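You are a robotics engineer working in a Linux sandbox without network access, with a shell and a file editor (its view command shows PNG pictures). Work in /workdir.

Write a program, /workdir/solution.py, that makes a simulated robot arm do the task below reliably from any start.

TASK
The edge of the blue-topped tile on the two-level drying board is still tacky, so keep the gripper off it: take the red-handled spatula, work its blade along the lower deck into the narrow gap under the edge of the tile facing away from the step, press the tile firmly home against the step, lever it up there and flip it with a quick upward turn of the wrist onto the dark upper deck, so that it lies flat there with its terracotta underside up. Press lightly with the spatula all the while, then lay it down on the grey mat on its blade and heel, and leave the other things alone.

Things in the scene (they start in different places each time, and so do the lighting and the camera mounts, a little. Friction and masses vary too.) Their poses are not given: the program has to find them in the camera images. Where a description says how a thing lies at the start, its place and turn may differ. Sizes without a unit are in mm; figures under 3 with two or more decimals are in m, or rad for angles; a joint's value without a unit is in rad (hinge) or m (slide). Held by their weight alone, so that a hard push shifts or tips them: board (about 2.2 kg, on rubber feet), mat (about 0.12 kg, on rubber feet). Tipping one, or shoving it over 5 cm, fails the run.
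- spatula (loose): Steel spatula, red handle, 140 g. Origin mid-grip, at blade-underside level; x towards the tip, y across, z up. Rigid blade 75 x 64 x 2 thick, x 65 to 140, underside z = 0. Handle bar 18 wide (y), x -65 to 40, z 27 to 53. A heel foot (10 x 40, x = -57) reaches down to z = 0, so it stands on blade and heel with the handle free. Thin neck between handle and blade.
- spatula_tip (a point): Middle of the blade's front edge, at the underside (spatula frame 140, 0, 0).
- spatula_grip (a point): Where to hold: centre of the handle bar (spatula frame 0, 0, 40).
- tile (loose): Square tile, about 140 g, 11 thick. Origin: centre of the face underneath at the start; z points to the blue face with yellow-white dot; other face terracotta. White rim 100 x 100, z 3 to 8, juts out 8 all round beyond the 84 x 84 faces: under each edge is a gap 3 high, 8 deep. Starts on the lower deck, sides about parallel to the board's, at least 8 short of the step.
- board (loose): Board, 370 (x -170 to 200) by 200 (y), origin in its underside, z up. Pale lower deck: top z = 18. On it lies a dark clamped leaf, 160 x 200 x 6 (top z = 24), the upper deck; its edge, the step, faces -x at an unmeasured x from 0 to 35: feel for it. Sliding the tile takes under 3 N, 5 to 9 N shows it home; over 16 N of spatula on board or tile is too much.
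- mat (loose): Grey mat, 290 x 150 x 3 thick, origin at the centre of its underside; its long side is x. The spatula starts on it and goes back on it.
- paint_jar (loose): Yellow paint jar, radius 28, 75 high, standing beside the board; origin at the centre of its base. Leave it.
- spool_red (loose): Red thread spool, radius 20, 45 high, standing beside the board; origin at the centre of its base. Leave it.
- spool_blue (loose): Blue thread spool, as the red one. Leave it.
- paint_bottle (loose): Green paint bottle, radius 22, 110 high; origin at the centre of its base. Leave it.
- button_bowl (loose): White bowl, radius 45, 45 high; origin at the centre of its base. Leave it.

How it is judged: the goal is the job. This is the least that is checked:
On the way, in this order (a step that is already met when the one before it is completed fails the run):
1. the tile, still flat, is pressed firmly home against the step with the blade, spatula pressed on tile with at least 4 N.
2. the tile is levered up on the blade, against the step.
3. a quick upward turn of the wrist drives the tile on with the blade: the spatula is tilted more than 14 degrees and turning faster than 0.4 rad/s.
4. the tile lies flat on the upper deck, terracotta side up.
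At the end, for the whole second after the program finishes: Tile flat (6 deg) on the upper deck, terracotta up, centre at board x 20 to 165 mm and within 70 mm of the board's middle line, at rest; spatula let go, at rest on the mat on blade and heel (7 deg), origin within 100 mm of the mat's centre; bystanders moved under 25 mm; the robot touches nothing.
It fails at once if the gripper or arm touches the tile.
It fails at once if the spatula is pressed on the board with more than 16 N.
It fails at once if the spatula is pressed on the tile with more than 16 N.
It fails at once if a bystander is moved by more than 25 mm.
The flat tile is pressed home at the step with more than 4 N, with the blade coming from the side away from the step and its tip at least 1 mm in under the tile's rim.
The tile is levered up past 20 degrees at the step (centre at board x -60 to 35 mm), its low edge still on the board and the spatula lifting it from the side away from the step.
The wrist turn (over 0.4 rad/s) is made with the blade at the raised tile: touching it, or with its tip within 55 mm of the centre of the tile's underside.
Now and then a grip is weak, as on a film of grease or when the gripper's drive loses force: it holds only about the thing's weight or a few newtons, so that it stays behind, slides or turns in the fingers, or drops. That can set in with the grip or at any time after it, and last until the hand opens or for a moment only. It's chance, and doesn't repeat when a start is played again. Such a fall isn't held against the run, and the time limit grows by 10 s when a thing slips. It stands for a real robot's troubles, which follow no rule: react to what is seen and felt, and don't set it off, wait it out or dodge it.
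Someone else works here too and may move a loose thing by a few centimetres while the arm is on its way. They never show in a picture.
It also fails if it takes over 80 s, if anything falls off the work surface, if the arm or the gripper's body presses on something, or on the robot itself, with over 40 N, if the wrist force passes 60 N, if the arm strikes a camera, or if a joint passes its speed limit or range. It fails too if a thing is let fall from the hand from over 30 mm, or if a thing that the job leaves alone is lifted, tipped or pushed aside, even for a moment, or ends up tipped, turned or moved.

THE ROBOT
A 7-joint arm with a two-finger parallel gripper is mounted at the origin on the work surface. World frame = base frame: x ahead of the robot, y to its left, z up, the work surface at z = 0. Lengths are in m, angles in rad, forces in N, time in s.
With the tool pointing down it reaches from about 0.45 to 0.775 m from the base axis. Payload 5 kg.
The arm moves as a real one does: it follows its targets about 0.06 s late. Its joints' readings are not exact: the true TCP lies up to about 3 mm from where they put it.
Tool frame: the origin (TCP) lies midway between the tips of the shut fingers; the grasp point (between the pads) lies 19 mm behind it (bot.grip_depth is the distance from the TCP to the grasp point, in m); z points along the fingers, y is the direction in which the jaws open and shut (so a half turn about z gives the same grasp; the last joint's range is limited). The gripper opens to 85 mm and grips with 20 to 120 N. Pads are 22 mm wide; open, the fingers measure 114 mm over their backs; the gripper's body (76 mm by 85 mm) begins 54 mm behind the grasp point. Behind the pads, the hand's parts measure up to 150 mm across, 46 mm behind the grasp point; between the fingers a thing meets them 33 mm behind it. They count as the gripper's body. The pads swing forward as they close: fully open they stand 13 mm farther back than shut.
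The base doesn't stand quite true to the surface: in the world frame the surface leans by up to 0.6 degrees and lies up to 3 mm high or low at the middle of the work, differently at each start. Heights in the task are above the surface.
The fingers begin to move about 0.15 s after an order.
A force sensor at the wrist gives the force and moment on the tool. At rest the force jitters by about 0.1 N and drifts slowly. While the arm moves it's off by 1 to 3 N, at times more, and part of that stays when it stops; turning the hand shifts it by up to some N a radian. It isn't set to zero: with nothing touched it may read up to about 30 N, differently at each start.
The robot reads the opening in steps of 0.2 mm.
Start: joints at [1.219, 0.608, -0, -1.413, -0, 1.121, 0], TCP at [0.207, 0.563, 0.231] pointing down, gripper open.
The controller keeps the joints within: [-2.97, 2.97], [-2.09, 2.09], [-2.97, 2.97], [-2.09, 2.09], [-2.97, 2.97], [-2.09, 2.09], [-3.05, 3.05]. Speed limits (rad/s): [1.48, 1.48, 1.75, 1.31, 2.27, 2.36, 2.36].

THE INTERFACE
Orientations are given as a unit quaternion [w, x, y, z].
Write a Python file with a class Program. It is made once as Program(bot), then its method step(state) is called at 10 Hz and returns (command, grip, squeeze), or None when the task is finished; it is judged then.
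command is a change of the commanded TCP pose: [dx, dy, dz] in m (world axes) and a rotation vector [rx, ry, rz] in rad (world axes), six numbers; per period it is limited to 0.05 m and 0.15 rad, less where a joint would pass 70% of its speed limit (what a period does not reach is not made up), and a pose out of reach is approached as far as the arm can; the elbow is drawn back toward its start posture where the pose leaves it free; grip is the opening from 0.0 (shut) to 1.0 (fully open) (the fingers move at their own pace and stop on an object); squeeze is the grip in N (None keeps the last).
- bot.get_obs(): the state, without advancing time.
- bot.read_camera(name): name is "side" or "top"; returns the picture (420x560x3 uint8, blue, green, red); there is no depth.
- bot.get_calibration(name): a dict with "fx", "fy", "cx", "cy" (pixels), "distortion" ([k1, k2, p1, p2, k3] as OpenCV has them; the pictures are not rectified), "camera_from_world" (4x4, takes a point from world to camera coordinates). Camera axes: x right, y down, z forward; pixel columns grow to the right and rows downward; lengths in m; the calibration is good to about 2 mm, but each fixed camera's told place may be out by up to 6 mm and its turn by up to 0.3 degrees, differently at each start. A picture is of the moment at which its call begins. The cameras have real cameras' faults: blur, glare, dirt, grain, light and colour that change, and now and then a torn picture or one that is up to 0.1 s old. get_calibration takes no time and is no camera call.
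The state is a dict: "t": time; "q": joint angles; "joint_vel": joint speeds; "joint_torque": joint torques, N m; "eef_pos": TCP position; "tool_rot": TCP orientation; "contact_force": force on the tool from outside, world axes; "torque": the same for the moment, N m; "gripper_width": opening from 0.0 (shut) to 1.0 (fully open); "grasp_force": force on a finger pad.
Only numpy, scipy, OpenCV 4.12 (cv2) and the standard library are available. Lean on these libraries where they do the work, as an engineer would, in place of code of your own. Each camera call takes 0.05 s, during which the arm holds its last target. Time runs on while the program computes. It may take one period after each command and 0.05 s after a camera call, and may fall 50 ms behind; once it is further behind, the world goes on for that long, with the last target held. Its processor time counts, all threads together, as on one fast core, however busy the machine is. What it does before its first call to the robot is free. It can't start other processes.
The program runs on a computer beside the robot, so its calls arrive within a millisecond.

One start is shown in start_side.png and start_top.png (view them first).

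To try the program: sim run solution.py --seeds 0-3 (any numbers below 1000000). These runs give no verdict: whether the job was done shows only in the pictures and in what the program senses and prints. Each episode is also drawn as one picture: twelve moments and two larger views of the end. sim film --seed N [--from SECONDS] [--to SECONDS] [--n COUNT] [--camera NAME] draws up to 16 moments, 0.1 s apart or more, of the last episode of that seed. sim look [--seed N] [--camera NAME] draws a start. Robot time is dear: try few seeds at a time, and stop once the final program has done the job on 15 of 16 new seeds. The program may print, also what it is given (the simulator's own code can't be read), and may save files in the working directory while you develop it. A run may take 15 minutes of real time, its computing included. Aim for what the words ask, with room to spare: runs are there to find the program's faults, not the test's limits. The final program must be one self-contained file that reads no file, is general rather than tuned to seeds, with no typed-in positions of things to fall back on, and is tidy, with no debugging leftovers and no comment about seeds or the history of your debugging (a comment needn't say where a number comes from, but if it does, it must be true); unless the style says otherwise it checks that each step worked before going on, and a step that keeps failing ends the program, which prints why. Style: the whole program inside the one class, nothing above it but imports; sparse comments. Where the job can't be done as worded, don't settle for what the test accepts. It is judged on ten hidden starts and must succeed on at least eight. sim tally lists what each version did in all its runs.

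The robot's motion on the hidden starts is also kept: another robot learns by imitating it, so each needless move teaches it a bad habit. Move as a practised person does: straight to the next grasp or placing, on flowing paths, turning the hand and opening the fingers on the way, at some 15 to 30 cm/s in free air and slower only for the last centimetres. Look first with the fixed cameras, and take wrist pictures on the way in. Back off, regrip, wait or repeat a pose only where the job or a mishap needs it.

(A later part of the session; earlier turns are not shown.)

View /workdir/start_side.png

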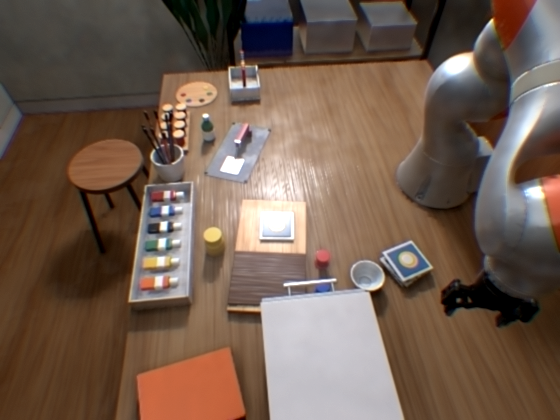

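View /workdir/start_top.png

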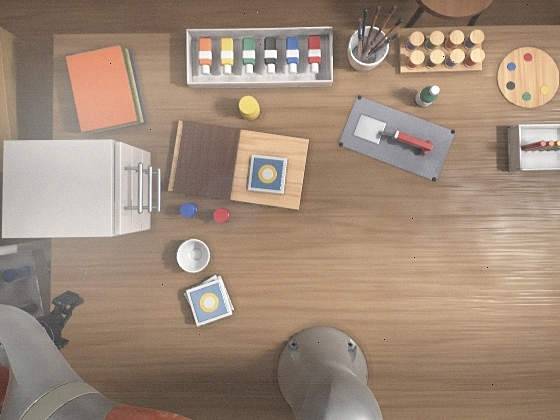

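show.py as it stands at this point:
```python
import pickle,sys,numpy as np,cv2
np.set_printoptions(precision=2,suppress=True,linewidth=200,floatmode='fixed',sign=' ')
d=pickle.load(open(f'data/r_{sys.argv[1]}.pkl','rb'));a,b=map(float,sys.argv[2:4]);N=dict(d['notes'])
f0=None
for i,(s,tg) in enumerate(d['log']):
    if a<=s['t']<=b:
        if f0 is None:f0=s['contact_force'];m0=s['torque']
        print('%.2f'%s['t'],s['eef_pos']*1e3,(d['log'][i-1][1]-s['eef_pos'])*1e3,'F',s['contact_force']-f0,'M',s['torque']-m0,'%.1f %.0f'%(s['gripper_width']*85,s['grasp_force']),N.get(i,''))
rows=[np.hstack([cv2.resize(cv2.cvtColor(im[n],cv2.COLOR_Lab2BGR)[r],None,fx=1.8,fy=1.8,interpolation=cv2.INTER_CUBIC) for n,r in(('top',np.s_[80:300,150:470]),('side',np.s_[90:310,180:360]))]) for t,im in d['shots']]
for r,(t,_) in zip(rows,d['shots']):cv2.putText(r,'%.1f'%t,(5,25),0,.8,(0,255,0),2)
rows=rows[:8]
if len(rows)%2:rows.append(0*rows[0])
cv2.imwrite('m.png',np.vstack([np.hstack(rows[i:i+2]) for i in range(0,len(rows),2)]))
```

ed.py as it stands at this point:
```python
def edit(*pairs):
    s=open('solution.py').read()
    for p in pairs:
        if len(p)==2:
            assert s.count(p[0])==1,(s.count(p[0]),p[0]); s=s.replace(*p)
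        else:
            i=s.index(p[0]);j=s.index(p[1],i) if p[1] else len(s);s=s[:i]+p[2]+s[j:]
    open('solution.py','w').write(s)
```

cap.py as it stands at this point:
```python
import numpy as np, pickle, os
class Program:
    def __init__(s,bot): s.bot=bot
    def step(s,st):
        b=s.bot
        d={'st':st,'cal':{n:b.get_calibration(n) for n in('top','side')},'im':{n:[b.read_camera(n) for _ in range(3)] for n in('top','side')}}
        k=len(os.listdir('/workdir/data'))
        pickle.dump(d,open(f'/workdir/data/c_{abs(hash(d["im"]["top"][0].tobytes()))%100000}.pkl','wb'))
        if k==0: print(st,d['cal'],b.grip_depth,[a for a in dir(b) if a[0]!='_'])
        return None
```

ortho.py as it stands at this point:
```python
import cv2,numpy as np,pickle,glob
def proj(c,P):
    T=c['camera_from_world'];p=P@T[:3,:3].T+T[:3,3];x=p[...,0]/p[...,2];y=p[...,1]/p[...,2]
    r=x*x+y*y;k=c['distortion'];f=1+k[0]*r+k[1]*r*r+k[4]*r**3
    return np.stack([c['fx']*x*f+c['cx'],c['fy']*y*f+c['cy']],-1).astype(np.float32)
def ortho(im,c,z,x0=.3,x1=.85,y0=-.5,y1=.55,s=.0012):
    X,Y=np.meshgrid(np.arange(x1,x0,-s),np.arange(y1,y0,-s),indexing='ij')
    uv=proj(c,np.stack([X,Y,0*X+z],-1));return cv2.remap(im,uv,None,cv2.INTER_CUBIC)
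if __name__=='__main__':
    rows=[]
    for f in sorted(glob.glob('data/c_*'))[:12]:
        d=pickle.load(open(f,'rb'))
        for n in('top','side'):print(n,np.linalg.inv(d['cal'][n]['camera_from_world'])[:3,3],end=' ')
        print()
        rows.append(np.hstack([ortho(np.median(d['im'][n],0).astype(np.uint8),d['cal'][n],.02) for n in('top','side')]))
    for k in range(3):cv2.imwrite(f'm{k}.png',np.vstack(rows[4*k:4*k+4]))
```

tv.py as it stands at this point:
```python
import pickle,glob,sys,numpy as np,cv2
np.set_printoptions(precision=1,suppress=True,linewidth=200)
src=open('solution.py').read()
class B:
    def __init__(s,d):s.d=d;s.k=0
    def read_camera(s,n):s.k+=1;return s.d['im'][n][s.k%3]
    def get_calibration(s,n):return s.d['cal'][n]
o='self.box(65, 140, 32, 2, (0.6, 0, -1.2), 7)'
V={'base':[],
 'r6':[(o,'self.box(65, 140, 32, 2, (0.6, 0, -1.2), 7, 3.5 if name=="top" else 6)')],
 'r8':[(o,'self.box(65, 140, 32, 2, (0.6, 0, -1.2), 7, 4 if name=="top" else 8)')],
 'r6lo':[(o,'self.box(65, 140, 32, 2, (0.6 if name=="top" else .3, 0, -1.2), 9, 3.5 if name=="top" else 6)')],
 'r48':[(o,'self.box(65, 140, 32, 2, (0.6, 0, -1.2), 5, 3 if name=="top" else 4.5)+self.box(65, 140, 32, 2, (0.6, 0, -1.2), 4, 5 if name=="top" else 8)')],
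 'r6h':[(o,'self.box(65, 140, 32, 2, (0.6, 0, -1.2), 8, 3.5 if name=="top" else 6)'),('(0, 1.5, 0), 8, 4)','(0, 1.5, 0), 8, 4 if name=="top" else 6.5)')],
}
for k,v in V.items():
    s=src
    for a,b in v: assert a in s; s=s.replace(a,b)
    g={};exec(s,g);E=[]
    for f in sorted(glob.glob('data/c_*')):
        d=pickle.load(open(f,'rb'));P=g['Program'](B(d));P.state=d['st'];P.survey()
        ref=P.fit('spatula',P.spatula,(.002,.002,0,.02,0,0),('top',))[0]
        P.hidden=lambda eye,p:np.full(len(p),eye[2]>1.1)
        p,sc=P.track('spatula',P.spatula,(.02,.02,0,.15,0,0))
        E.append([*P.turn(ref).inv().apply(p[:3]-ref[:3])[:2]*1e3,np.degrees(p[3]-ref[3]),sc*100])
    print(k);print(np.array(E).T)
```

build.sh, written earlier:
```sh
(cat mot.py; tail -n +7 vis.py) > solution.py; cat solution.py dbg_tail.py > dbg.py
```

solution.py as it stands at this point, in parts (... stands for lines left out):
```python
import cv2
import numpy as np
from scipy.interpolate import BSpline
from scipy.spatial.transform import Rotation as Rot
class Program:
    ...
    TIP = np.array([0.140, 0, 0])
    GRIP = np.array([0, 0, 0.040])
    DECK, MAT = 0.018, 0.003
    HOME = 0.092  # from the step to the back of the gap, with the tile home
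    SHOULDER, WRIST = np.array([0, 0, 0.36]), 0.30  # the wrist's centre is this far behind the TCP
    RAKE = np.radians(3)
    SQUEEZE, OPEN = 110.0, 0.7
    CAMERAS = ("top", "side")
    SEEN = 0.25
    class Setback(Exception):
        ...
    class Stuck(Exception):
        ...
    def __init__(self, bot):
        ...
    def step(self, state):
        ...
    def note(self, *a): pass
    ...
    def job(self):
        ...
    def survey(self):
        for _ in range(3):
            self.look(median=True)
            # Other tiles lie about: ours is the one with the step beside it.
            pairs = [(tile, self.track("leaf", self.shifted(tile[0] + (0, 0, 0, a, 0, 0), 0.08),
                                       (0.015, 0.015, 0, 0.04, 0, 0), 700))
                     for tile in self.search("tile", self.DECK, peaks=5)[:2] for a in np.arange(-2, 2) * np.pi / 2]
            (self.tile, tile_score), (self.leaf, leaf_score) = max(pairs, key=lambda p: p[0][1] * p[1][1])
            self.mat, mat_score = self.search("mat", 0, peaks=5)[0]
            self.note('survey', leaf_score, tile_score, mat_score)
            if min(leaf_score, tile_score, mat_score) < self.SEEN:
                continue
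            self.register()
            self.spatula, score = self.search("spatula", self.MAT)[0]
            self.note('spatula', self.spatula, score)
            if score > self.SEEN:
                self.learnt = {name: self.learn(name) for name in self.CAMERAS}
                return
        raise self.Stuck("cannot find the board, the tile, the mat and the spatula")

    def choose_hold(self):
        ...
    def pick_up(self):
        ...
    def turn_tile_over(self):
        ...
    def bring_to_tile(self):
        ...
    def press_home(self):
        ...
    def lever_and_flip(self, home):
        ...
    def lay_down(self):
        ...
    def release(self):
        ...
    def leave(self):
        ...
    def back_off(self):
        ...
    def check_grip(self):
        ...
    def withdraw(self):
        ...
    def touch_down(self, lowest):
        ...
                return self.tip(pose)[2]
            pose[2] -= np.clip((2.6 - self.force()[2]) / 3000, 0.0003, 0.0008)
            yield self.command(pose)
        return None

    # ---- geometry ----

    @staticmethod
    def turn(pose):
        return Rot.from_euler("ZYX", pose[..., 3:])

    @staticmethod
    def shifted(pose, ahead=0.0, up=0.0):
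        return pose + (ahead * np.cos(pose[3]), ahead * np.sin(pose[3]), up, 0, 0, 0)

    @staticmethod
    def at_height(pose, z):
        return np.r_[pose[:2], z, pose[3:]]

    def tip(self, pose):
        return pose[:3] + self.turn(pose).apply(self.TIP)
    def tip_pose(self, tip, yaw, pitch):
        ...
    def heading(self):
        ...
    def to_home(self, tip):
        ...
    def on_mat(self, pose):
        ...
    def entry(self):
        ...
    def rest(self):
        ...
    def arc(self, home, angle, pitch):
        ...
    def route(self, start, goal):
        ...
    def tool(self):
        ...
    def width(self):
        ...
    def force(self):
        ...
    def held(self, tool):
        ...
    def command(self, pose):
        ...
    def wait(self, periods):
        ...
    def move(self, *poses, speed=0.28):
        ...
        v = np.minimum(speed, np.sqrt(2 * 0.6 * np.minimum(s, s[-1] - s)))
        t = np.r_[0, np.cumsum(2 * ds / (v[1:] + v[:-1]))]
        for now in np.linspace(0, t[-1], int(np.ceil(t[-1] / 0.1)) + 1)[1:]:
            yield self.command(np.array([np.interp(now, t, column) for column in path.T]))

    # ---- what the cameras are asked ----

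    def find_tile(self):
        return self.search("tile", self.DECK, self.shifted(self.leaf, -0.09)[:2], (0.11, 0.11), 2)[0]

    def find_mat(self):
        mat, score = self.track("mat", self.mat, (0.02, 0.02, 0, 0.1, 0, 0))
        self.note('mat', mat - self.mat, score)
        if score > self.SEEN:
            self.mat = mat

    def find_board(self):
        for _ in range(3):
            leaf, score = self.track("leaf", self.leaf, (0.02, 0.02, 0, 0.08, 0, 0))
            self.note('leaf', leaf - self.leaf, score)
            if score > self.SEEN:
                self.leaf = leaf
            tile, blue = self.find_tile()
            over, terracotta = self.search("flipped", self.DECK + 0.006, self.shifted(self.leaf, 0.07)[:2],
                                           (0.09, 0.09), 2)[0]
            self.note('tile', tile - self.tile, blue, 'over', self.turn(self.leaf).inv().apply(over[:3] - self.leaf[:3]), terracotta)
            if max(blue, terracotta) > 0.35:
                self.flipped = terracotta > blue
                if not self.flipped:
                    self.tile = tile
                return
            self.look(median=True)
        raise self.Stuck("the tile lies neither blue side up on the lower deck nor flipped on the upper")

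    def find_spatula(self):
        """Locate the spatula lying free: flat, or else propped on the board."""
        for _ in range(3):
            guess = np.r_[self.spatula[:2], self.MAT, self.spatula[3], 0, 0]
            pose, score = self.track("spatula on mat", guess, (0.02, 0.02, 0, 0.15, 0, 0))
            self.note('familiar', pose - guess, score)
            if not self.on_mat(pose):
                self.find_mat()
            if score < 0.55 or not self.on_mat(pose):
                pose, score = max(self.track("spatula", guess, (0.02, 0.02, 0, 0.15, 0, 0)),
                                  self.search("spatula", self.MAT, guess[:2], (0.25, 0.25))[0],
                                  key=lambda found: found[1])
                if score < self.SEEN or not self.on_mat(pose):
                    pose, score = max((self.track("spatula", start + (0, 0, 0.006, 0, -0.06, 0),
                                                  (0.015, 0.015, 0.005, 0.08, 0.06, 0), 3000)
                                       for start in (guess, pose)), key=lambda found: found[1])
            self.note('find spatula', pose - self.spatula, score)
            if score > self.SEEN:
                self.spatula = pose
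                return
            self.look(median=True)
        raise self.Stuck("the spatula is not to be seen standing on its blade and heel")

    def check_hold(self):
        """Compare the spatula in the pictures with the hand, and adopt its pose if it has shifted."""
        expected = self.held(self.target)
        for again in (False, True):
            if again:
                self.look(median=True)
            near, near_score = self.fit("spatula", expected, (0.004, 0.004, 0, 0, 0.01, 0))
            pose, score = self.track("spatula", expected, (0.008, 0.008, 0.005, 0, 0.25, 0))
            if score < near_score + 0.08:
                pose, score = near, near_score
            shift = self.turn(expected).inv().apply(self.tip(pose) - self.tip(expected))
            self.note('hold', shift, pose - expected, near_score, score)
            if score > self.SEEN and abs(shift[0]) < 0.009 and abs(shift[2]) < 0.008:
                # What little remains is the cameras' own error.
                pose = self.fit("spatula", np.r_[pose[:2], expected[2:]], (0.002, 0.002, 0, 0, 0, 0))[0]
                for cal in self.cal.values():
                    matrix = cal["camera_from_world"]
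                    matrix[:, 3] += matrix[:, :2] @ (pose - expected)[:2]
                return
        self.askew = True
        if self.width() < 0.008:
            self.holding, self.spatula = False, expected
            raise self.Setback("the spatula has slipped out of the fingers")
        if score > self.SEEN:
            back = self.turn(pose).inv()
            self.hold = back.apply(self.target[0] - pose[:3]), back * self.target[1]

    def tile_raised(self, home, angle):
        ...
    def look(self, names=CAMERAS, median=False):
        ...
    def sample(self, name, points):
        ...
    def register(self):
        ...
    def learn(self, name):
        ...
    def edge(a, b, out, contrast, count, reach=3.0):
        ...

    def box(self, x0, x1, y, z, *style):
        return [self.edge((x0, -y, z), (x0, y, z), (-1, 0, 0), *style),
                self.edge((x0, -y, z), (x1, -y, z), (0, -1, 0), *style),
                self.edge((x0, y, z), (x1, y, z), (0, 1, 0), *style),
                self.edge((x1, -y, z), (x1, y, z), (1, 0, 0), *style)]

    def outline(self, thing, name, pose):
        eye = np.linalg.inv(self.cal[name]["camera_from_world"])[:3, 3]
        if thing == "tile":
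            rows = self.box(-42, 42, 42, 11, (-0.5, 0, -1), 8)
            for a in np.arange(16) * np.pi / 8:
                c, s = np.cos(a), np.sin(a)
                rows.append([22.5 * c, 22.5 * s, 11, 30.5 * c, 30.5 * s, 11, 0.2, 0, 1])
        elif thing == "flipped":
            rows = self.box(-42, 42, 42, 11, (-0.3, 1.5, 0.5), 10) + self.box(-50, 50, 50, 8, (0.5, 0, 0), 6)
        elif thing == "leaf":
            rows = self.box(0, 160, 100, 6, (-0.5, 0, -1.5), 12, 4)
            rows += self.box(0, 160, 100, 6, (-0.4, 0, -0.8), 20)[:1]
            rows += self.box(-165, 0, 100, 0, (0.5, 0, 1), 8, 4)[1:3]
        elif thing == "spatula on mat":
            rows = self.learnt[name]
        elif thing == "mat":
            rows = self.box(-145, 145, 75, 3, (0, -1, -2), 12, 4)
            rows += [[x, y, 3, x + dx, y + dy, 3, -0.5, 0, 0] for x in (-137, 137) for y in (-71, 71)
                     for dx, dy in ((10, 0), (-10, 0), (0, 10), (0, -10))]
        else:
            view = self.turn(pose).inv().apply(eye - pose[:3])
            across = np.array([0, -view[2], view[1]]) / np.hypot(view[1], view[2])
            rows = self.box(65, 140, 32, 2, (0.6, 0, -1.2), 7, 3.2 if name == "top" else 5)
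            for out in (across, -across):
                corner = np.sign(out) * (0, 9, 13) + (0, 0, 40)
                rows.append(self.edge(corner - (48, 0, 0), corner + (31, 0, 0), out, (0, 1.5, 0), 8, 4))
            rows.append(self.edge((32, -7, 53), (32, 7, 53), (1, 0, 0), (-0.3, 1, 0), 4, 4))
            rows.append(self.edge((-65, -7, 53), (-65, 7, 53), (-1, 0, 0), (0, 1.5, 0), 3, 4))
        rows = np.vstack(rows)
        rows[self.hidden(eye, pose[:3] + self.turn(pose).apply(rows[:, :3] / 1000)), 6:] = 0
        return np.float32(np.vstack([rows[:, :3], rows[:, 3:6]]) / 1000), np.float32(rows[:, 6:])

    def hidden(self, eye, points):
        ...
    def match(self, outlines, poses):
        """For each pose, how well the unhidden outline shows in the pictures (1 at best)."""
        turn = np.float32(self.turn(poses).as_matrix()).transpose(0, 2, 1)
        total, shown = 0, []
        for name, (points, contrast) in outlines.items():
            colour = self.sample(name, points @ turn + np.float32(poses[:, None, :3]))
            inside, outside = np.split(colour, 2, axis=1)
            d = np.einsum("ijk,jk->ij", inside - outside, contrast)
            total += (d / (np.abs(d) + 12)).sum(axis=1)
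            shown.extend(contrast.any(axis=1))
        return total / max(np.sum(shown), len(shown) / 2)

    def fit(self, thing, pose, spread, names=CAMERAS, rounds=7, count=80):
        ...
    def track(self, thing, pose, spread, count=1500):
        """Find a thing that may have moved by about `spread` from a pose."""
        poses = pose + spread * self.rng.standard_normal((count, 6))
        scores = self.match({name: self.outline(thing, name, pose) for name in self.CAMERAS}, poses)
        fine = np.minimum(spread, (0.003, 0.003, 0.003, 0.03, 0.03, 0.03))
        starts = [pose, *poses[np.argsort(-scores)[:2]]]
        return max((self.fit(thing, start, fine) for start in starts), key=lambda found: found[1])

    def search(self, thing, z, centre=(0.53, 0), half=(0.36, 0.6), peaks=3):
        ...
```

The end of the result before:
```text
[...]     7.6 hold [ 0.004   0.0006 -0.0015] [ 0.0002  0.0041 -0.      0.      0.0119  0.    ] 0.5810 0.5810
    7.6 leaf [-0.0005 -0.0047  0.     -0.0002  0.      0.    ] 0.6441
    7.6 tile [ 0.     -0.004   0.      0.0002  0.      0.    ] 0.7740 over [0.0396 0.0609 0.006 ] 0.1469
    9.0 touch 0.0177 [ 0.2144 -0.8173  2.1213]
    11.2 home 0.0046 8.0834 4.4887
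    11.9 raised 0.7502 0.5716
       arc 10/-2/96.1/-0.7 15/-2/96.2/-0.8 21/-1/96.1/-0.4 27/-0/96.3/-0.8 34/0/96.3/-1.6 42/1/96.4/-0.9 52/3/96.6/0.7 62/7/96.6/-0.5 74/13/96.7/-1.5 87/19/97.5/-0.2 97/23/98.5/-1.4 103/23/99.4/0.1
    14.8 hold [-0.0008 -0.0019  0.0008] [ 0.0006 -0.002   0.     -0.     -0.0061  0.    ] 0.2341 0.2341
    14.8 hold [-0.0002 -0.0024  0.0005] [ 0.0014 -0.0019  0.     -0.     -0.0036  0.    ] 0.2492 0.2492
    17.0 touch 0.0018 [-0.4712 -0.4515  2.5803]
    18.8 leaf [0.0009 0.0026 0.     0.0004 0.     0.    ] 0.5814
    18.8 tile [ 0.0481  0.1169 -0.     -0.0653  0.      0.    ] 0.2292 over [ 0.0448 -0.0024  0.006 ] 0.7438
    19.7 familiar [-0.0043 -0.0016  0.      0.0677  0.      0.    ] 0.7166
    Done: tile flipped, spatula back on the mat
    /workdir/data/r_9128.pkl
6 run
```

```bash
cd /workdir; python3 show.py 99142 5.5 6.6;  python3 - <<'E'
import pickle,cv2,numpy as np
R=[]
for f,ks in ((19392,(0,1)),(58814,(0,2)),(9128,(0,4))):
    d=pickle.load(open(f'data/r_{f}.pkl','rb'))
    R.append(np.hstack([cv2.resize(cv2.cvtColor(d['shots'][k][1][n],cv2.COLOR_Lab2BGR)[r],None,fx=2,fy=2,interpolation=cv2.INTER_CUBIC) for k in ks for n,r in(('top',np.s_[80:300,190:490]),('side',np.s_[90:310,190:360]))]))
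cv2.imwrite('m.png',np.vstack(R))
E
```

View /workdir/m.png

```text
5.54 [ 420.51 -203.68   24.31] [ 0.03 -0.04 -0.01] F [ 0.00  0.00  0.00] M [ 0.00  0.00  0.00] 23.9 0 
5.64 [ 420.62 -203.80   24.48] [-0.07  0.08 -0.18] F [-1.74  0.33 11.61] M [ 0.01  0.25 -0.02] 16.5 107 gripped
5.74 [ 420.50 -203.69   25.72] [ 0.07  0.03  1.25] F [ 0.37 -0.33 -2.26] M [-0.04 -0.08 -0.00] 16.5 107 
5.84 [ 420.63 -203.19   31.06] [ 0.34  0.29  3.72] F [ 0.78 -0.80 -2.78] M [-0.07 -0.08 -0.00] 16.5 107 
5.94 [ 421.78 -201.03   41.06] [ 0.98  1.62  5.58] F [ 0.12 -0.91 -2.65] M [-0.05 -0.09  0.01] 17.7 17 
6.04 [ 423.02 -199.43   46.83] [-0.26  0.02 -0.18] F [ 0.94 -0.16 -1.57] M [-0.03 -0.11 -0.00] 17.7 15 hold
6.54 [ 422.20 -198.85   47.16] [-0.50  0.48  0.47] F [ 0.95 -0.87 -2.44] M [-0.09 -0.11  0.02] 17.4 15
```

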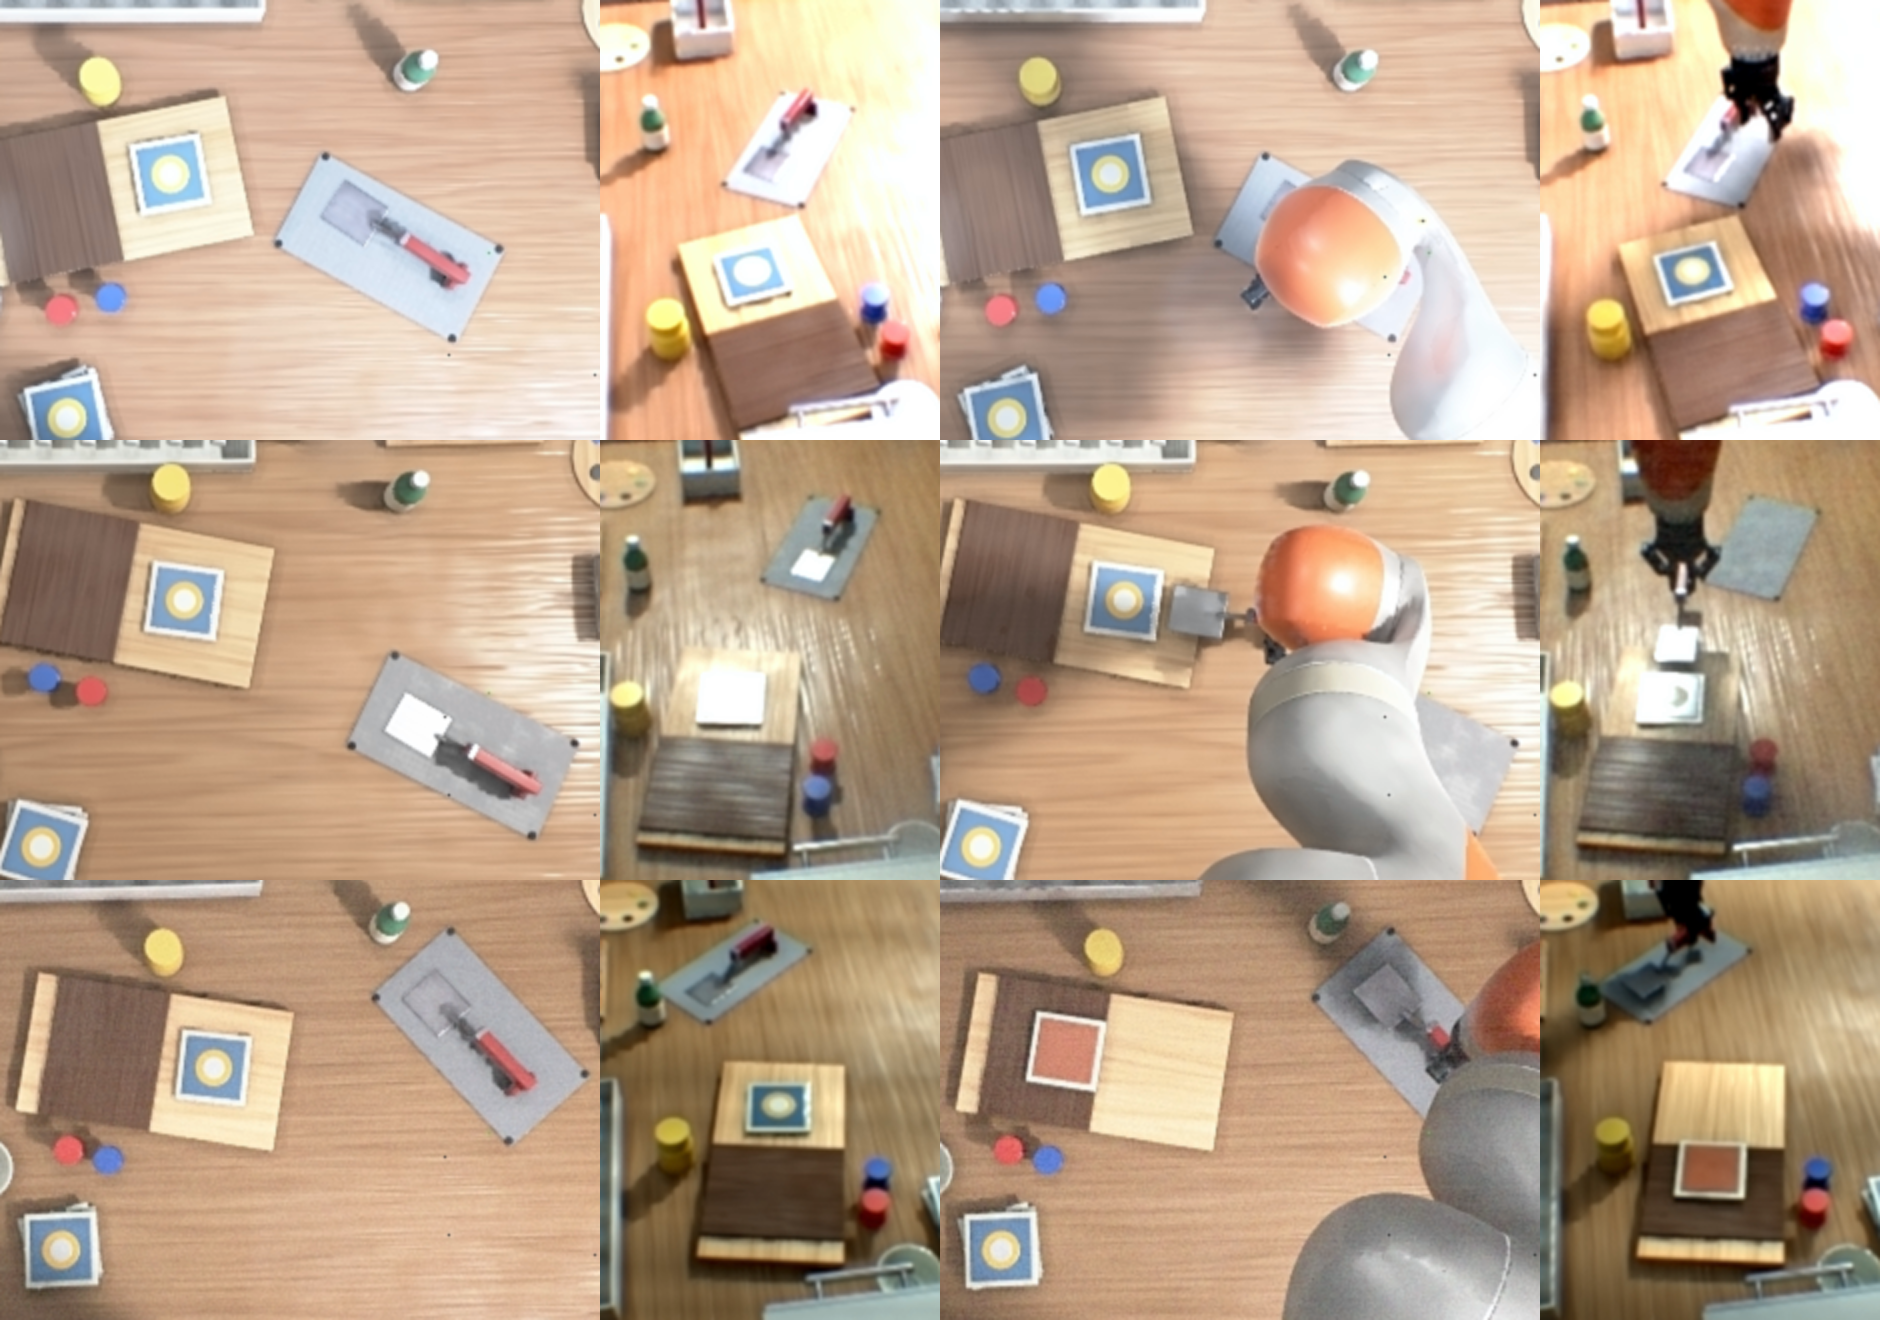

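```bash
cd /workdir; python3 - <<'E'
from ed import edit
edit(
('''            rows = self.box(65, 140, 32, 2''','''            for out in (across''','''            # Steel looks brighter than what is behind it, or darker, or shows only as a dark outline.
            reach, either = 3.2 if name == "top" else 5, 24
            rows = [*self.box(65, 140, 32, 2, (0.6, 0, -1.2), 6, reach),
                    *self.box(65, 140, 32, 2, (-0.4, 0, -1.2), 6, reach),
                    *self.box(67, 138, 30, 2, (0.8, 0, 0), 3, 3),
                    *self.box(61, 144, 36, 2, (-0.8, 0, 0), 3, 3)]
'''),
('''        if thing == "tile":
            rows = self.box(-42, 42, 42, 11, (-0.5, 0, -1), 8)
''','''        either = 0
        if thing == "tile":
            rows = self.box(-42, 42, 42, 11, (-0.5, 0, -1), 8) + self.box(-50, 50, 50, 8, (0.2, 0, -1), 4)
'''),
('np.float32(rows[:, 6:])\n','np.float32(rows[:, 6:]), either\n'),
('''    def outline(self, thing, name, pose):
''','''    def outline(self, thing, name, pose):
        """Point pairs and their contrasts; the first three runs of `either` pairs are alternatives."""
'''),
('(points, contrast) in outlines','(points, contrast, either) in outlines'),
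('''            total += (d''','''        return total /''','''            d /= np.abs(d) + 12
            total += d[:, 3 * either:].sum(axis=1)
            total += d[:, :3 * either].reshape(len(d), 3, either).sum(axis=2).max(axis=1)
            shown.extend(contrast[2 * either:].any(axis=1))
'''),
('''            self.spatula, score = self.search("spatula", self.MAT)[0]
''','''            self.spatula, score = self.best(self.search("spatula", self.MAT, self.mat[:2], (0.2, 0.2)), self.on_mat)
'''),
('''    def find_tile(self):''','''    def find_mat''','''    @staticmethod
    def best(fits, allowed=lambda pose: True):
        return max(((pose, score * allowed(pose)) for pose, score in fits), key=lambda fit: fit[1])

'''),
('''            tile, blue = self.find_tile()''','''            self.note('tile\'''','''            (tile, blue), (over, terracotta) = (
                self.best(self.search(thing, z, self.shifted(self.leaf, x)[:2], (0.1, 0.1), 2), self.on_board)
                for thing, x, z in (("tile", -0.09, self.DECK), ("flipped", 0.07, self.DECK + 0.006)))
            tile, blue = self.best([(tile, blue), self.fit("tile", self.tile, (0.004, 0.004, 0, 0.02, 0, 0))])
'''),
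('if max(blue, terracotta) > 0.35:','if max(blue, terracotta) > 0.3:'),
('''    def entry(self):''','''    def on_board(self, pose):
        return abs(self.turn(self.leaf).inv().apply(pose[:3] - self.leaf[:3])[1]) < 0.08

    def entry(self):'''),
('''                pose, score = max(self.track("spatula", guess''','''            self.note('find spatula''','''                pose, score = self.best([self.track("spatula", guess, (0.02, 0.02, 0, 0.15, 0, 0)),
                                         *self.search("spatula", self.MAT, guess[:2], (0.25, 0.25))],
                                        lambda p: np.cos(p[3] - guess[3]) > 0)
                if score < self.SEEN or not self.on_mat(pose):
                    pose, score = self.best(self.track("spatula", start + (0, 0, 0.006, 0, -0.06, 0),
                                                       (0.015, 0.015, 0.005, 0.08, 0.06, 0), 3000)
                                            for start in (guess, pose))
'''),
('return max((self.fit(thing, start, fine) for start in starts), key=lambda found: found[1])','return self.best(self.fit(thing, start, fine) for start in starts)'),
('''            if score > self.SEEN and abs(shift[0]) < 0.009 and abs(shift[2]) < 0.008:''','''            if score > self.SEEN and abs(shift[0]) < 0.01 and abs(shift[2]) < 0.011:'''),
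)
E
sh build.sh; sim run cap.py --seeds 100-123 | tail -1; cat > tv.py <<'E'
import pickle,glob,sys,numpy as np,cv2,time
from solution import Program
from ortho import proj
np.set_printoptions(precision=1,suppress=True,linewidth=200,floatmode='fixed')
class B:
    def __init__(s,d):s.d=d;s.k=0
    def read_camera(s,n):s.k+=1;return s.d['im'][n][s.k%3]
    def get_calibration(s,n):return s.d['cal'][n]
T=[]
for f in sorted(glob.glob('data/c_*')):
    d=pickle.load(open(f,'rb'));P=Program(B(d));P.state=d['st'];N={};P.note=lambda k,*a:N.__setitem__(k,a)
    try:P.survey()
    except Exception as e:print(f,e,N);continue
    P.choose_hold();rel=lambda a,b:np.r_[P.turn(a).inv().apply(b[:3]-a[:3])[:2]*1e3,np.degrees((b[3]-a[3]+.785)%1.5708-.785)]
    print(f[5:-4],P.bot.k,np.r_[N['survey'],N['spatula'][1]]*100,'gap',np.ravel([g[:2] for g in N['gaps']])*1e3,'tile',rel(P.leaf,P.tile),'sp',rel(P.mat,P.spatula),'span',N['lean'][0][[0]]*1e3,N['lean'][0].argmax())
    im=cv2.resize(d['im']['top'][0],None,fx=2,fy=2)
    for p,(a,b,y,z) in((P.leaf,(0,160,100,6)),(P.tile,(-50,50,50,8)),(P.mat,(-145,145,75,3)),(P.spatula,(65,140,32,2)),(P.spatula,(-65,40,9,53))):
        cv2.polylines(im,[np.int32(2*proj(P.cal['top'],p[:3]+P.turn(p).apply(np.array([(a,y,z),(b,y,z),(b,-y,z),(a,-y,z)])/1e3))+1)],True,(0,255,0),1)
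    T.append(cv2.resize(im[180:580,280:1020],None,fx=.5,fy=.5,interpolation=cv2.INTER_AREA))
T+=[0*T[0]]*(-len(T)%5)
cv2.imwrite('m.png',np.vstack([np.hstack(T[i:i+5]) for i in range(0,len(T),5)]))
E
python3 tv.py
```

View /workdir/m.png

```text
24 run
Traceback (most recent call last):
  File "/workdir/tv.py", line 14, in <module>
    P.choose_hold();rel=lambda a,b:np.r_[P.turn(a).inv().apply(b[:3]-a[:3])[:2]*1e3,np.degrees((b[3]-a[3]+.785)%1.5708-.785)]
    ~~~~~~~~~~~~~^^
  File "/workdir/solution.py", line 108, in choose_hold
    wrist = self.GRIP - turn.apply((0, 0, self.WRIST - self.bot.grip_depth))
                                                       ^^^^^^^^^^^^^^^^^^^
AttributeError: 'B' object has no attribute 'grip_depth'
```

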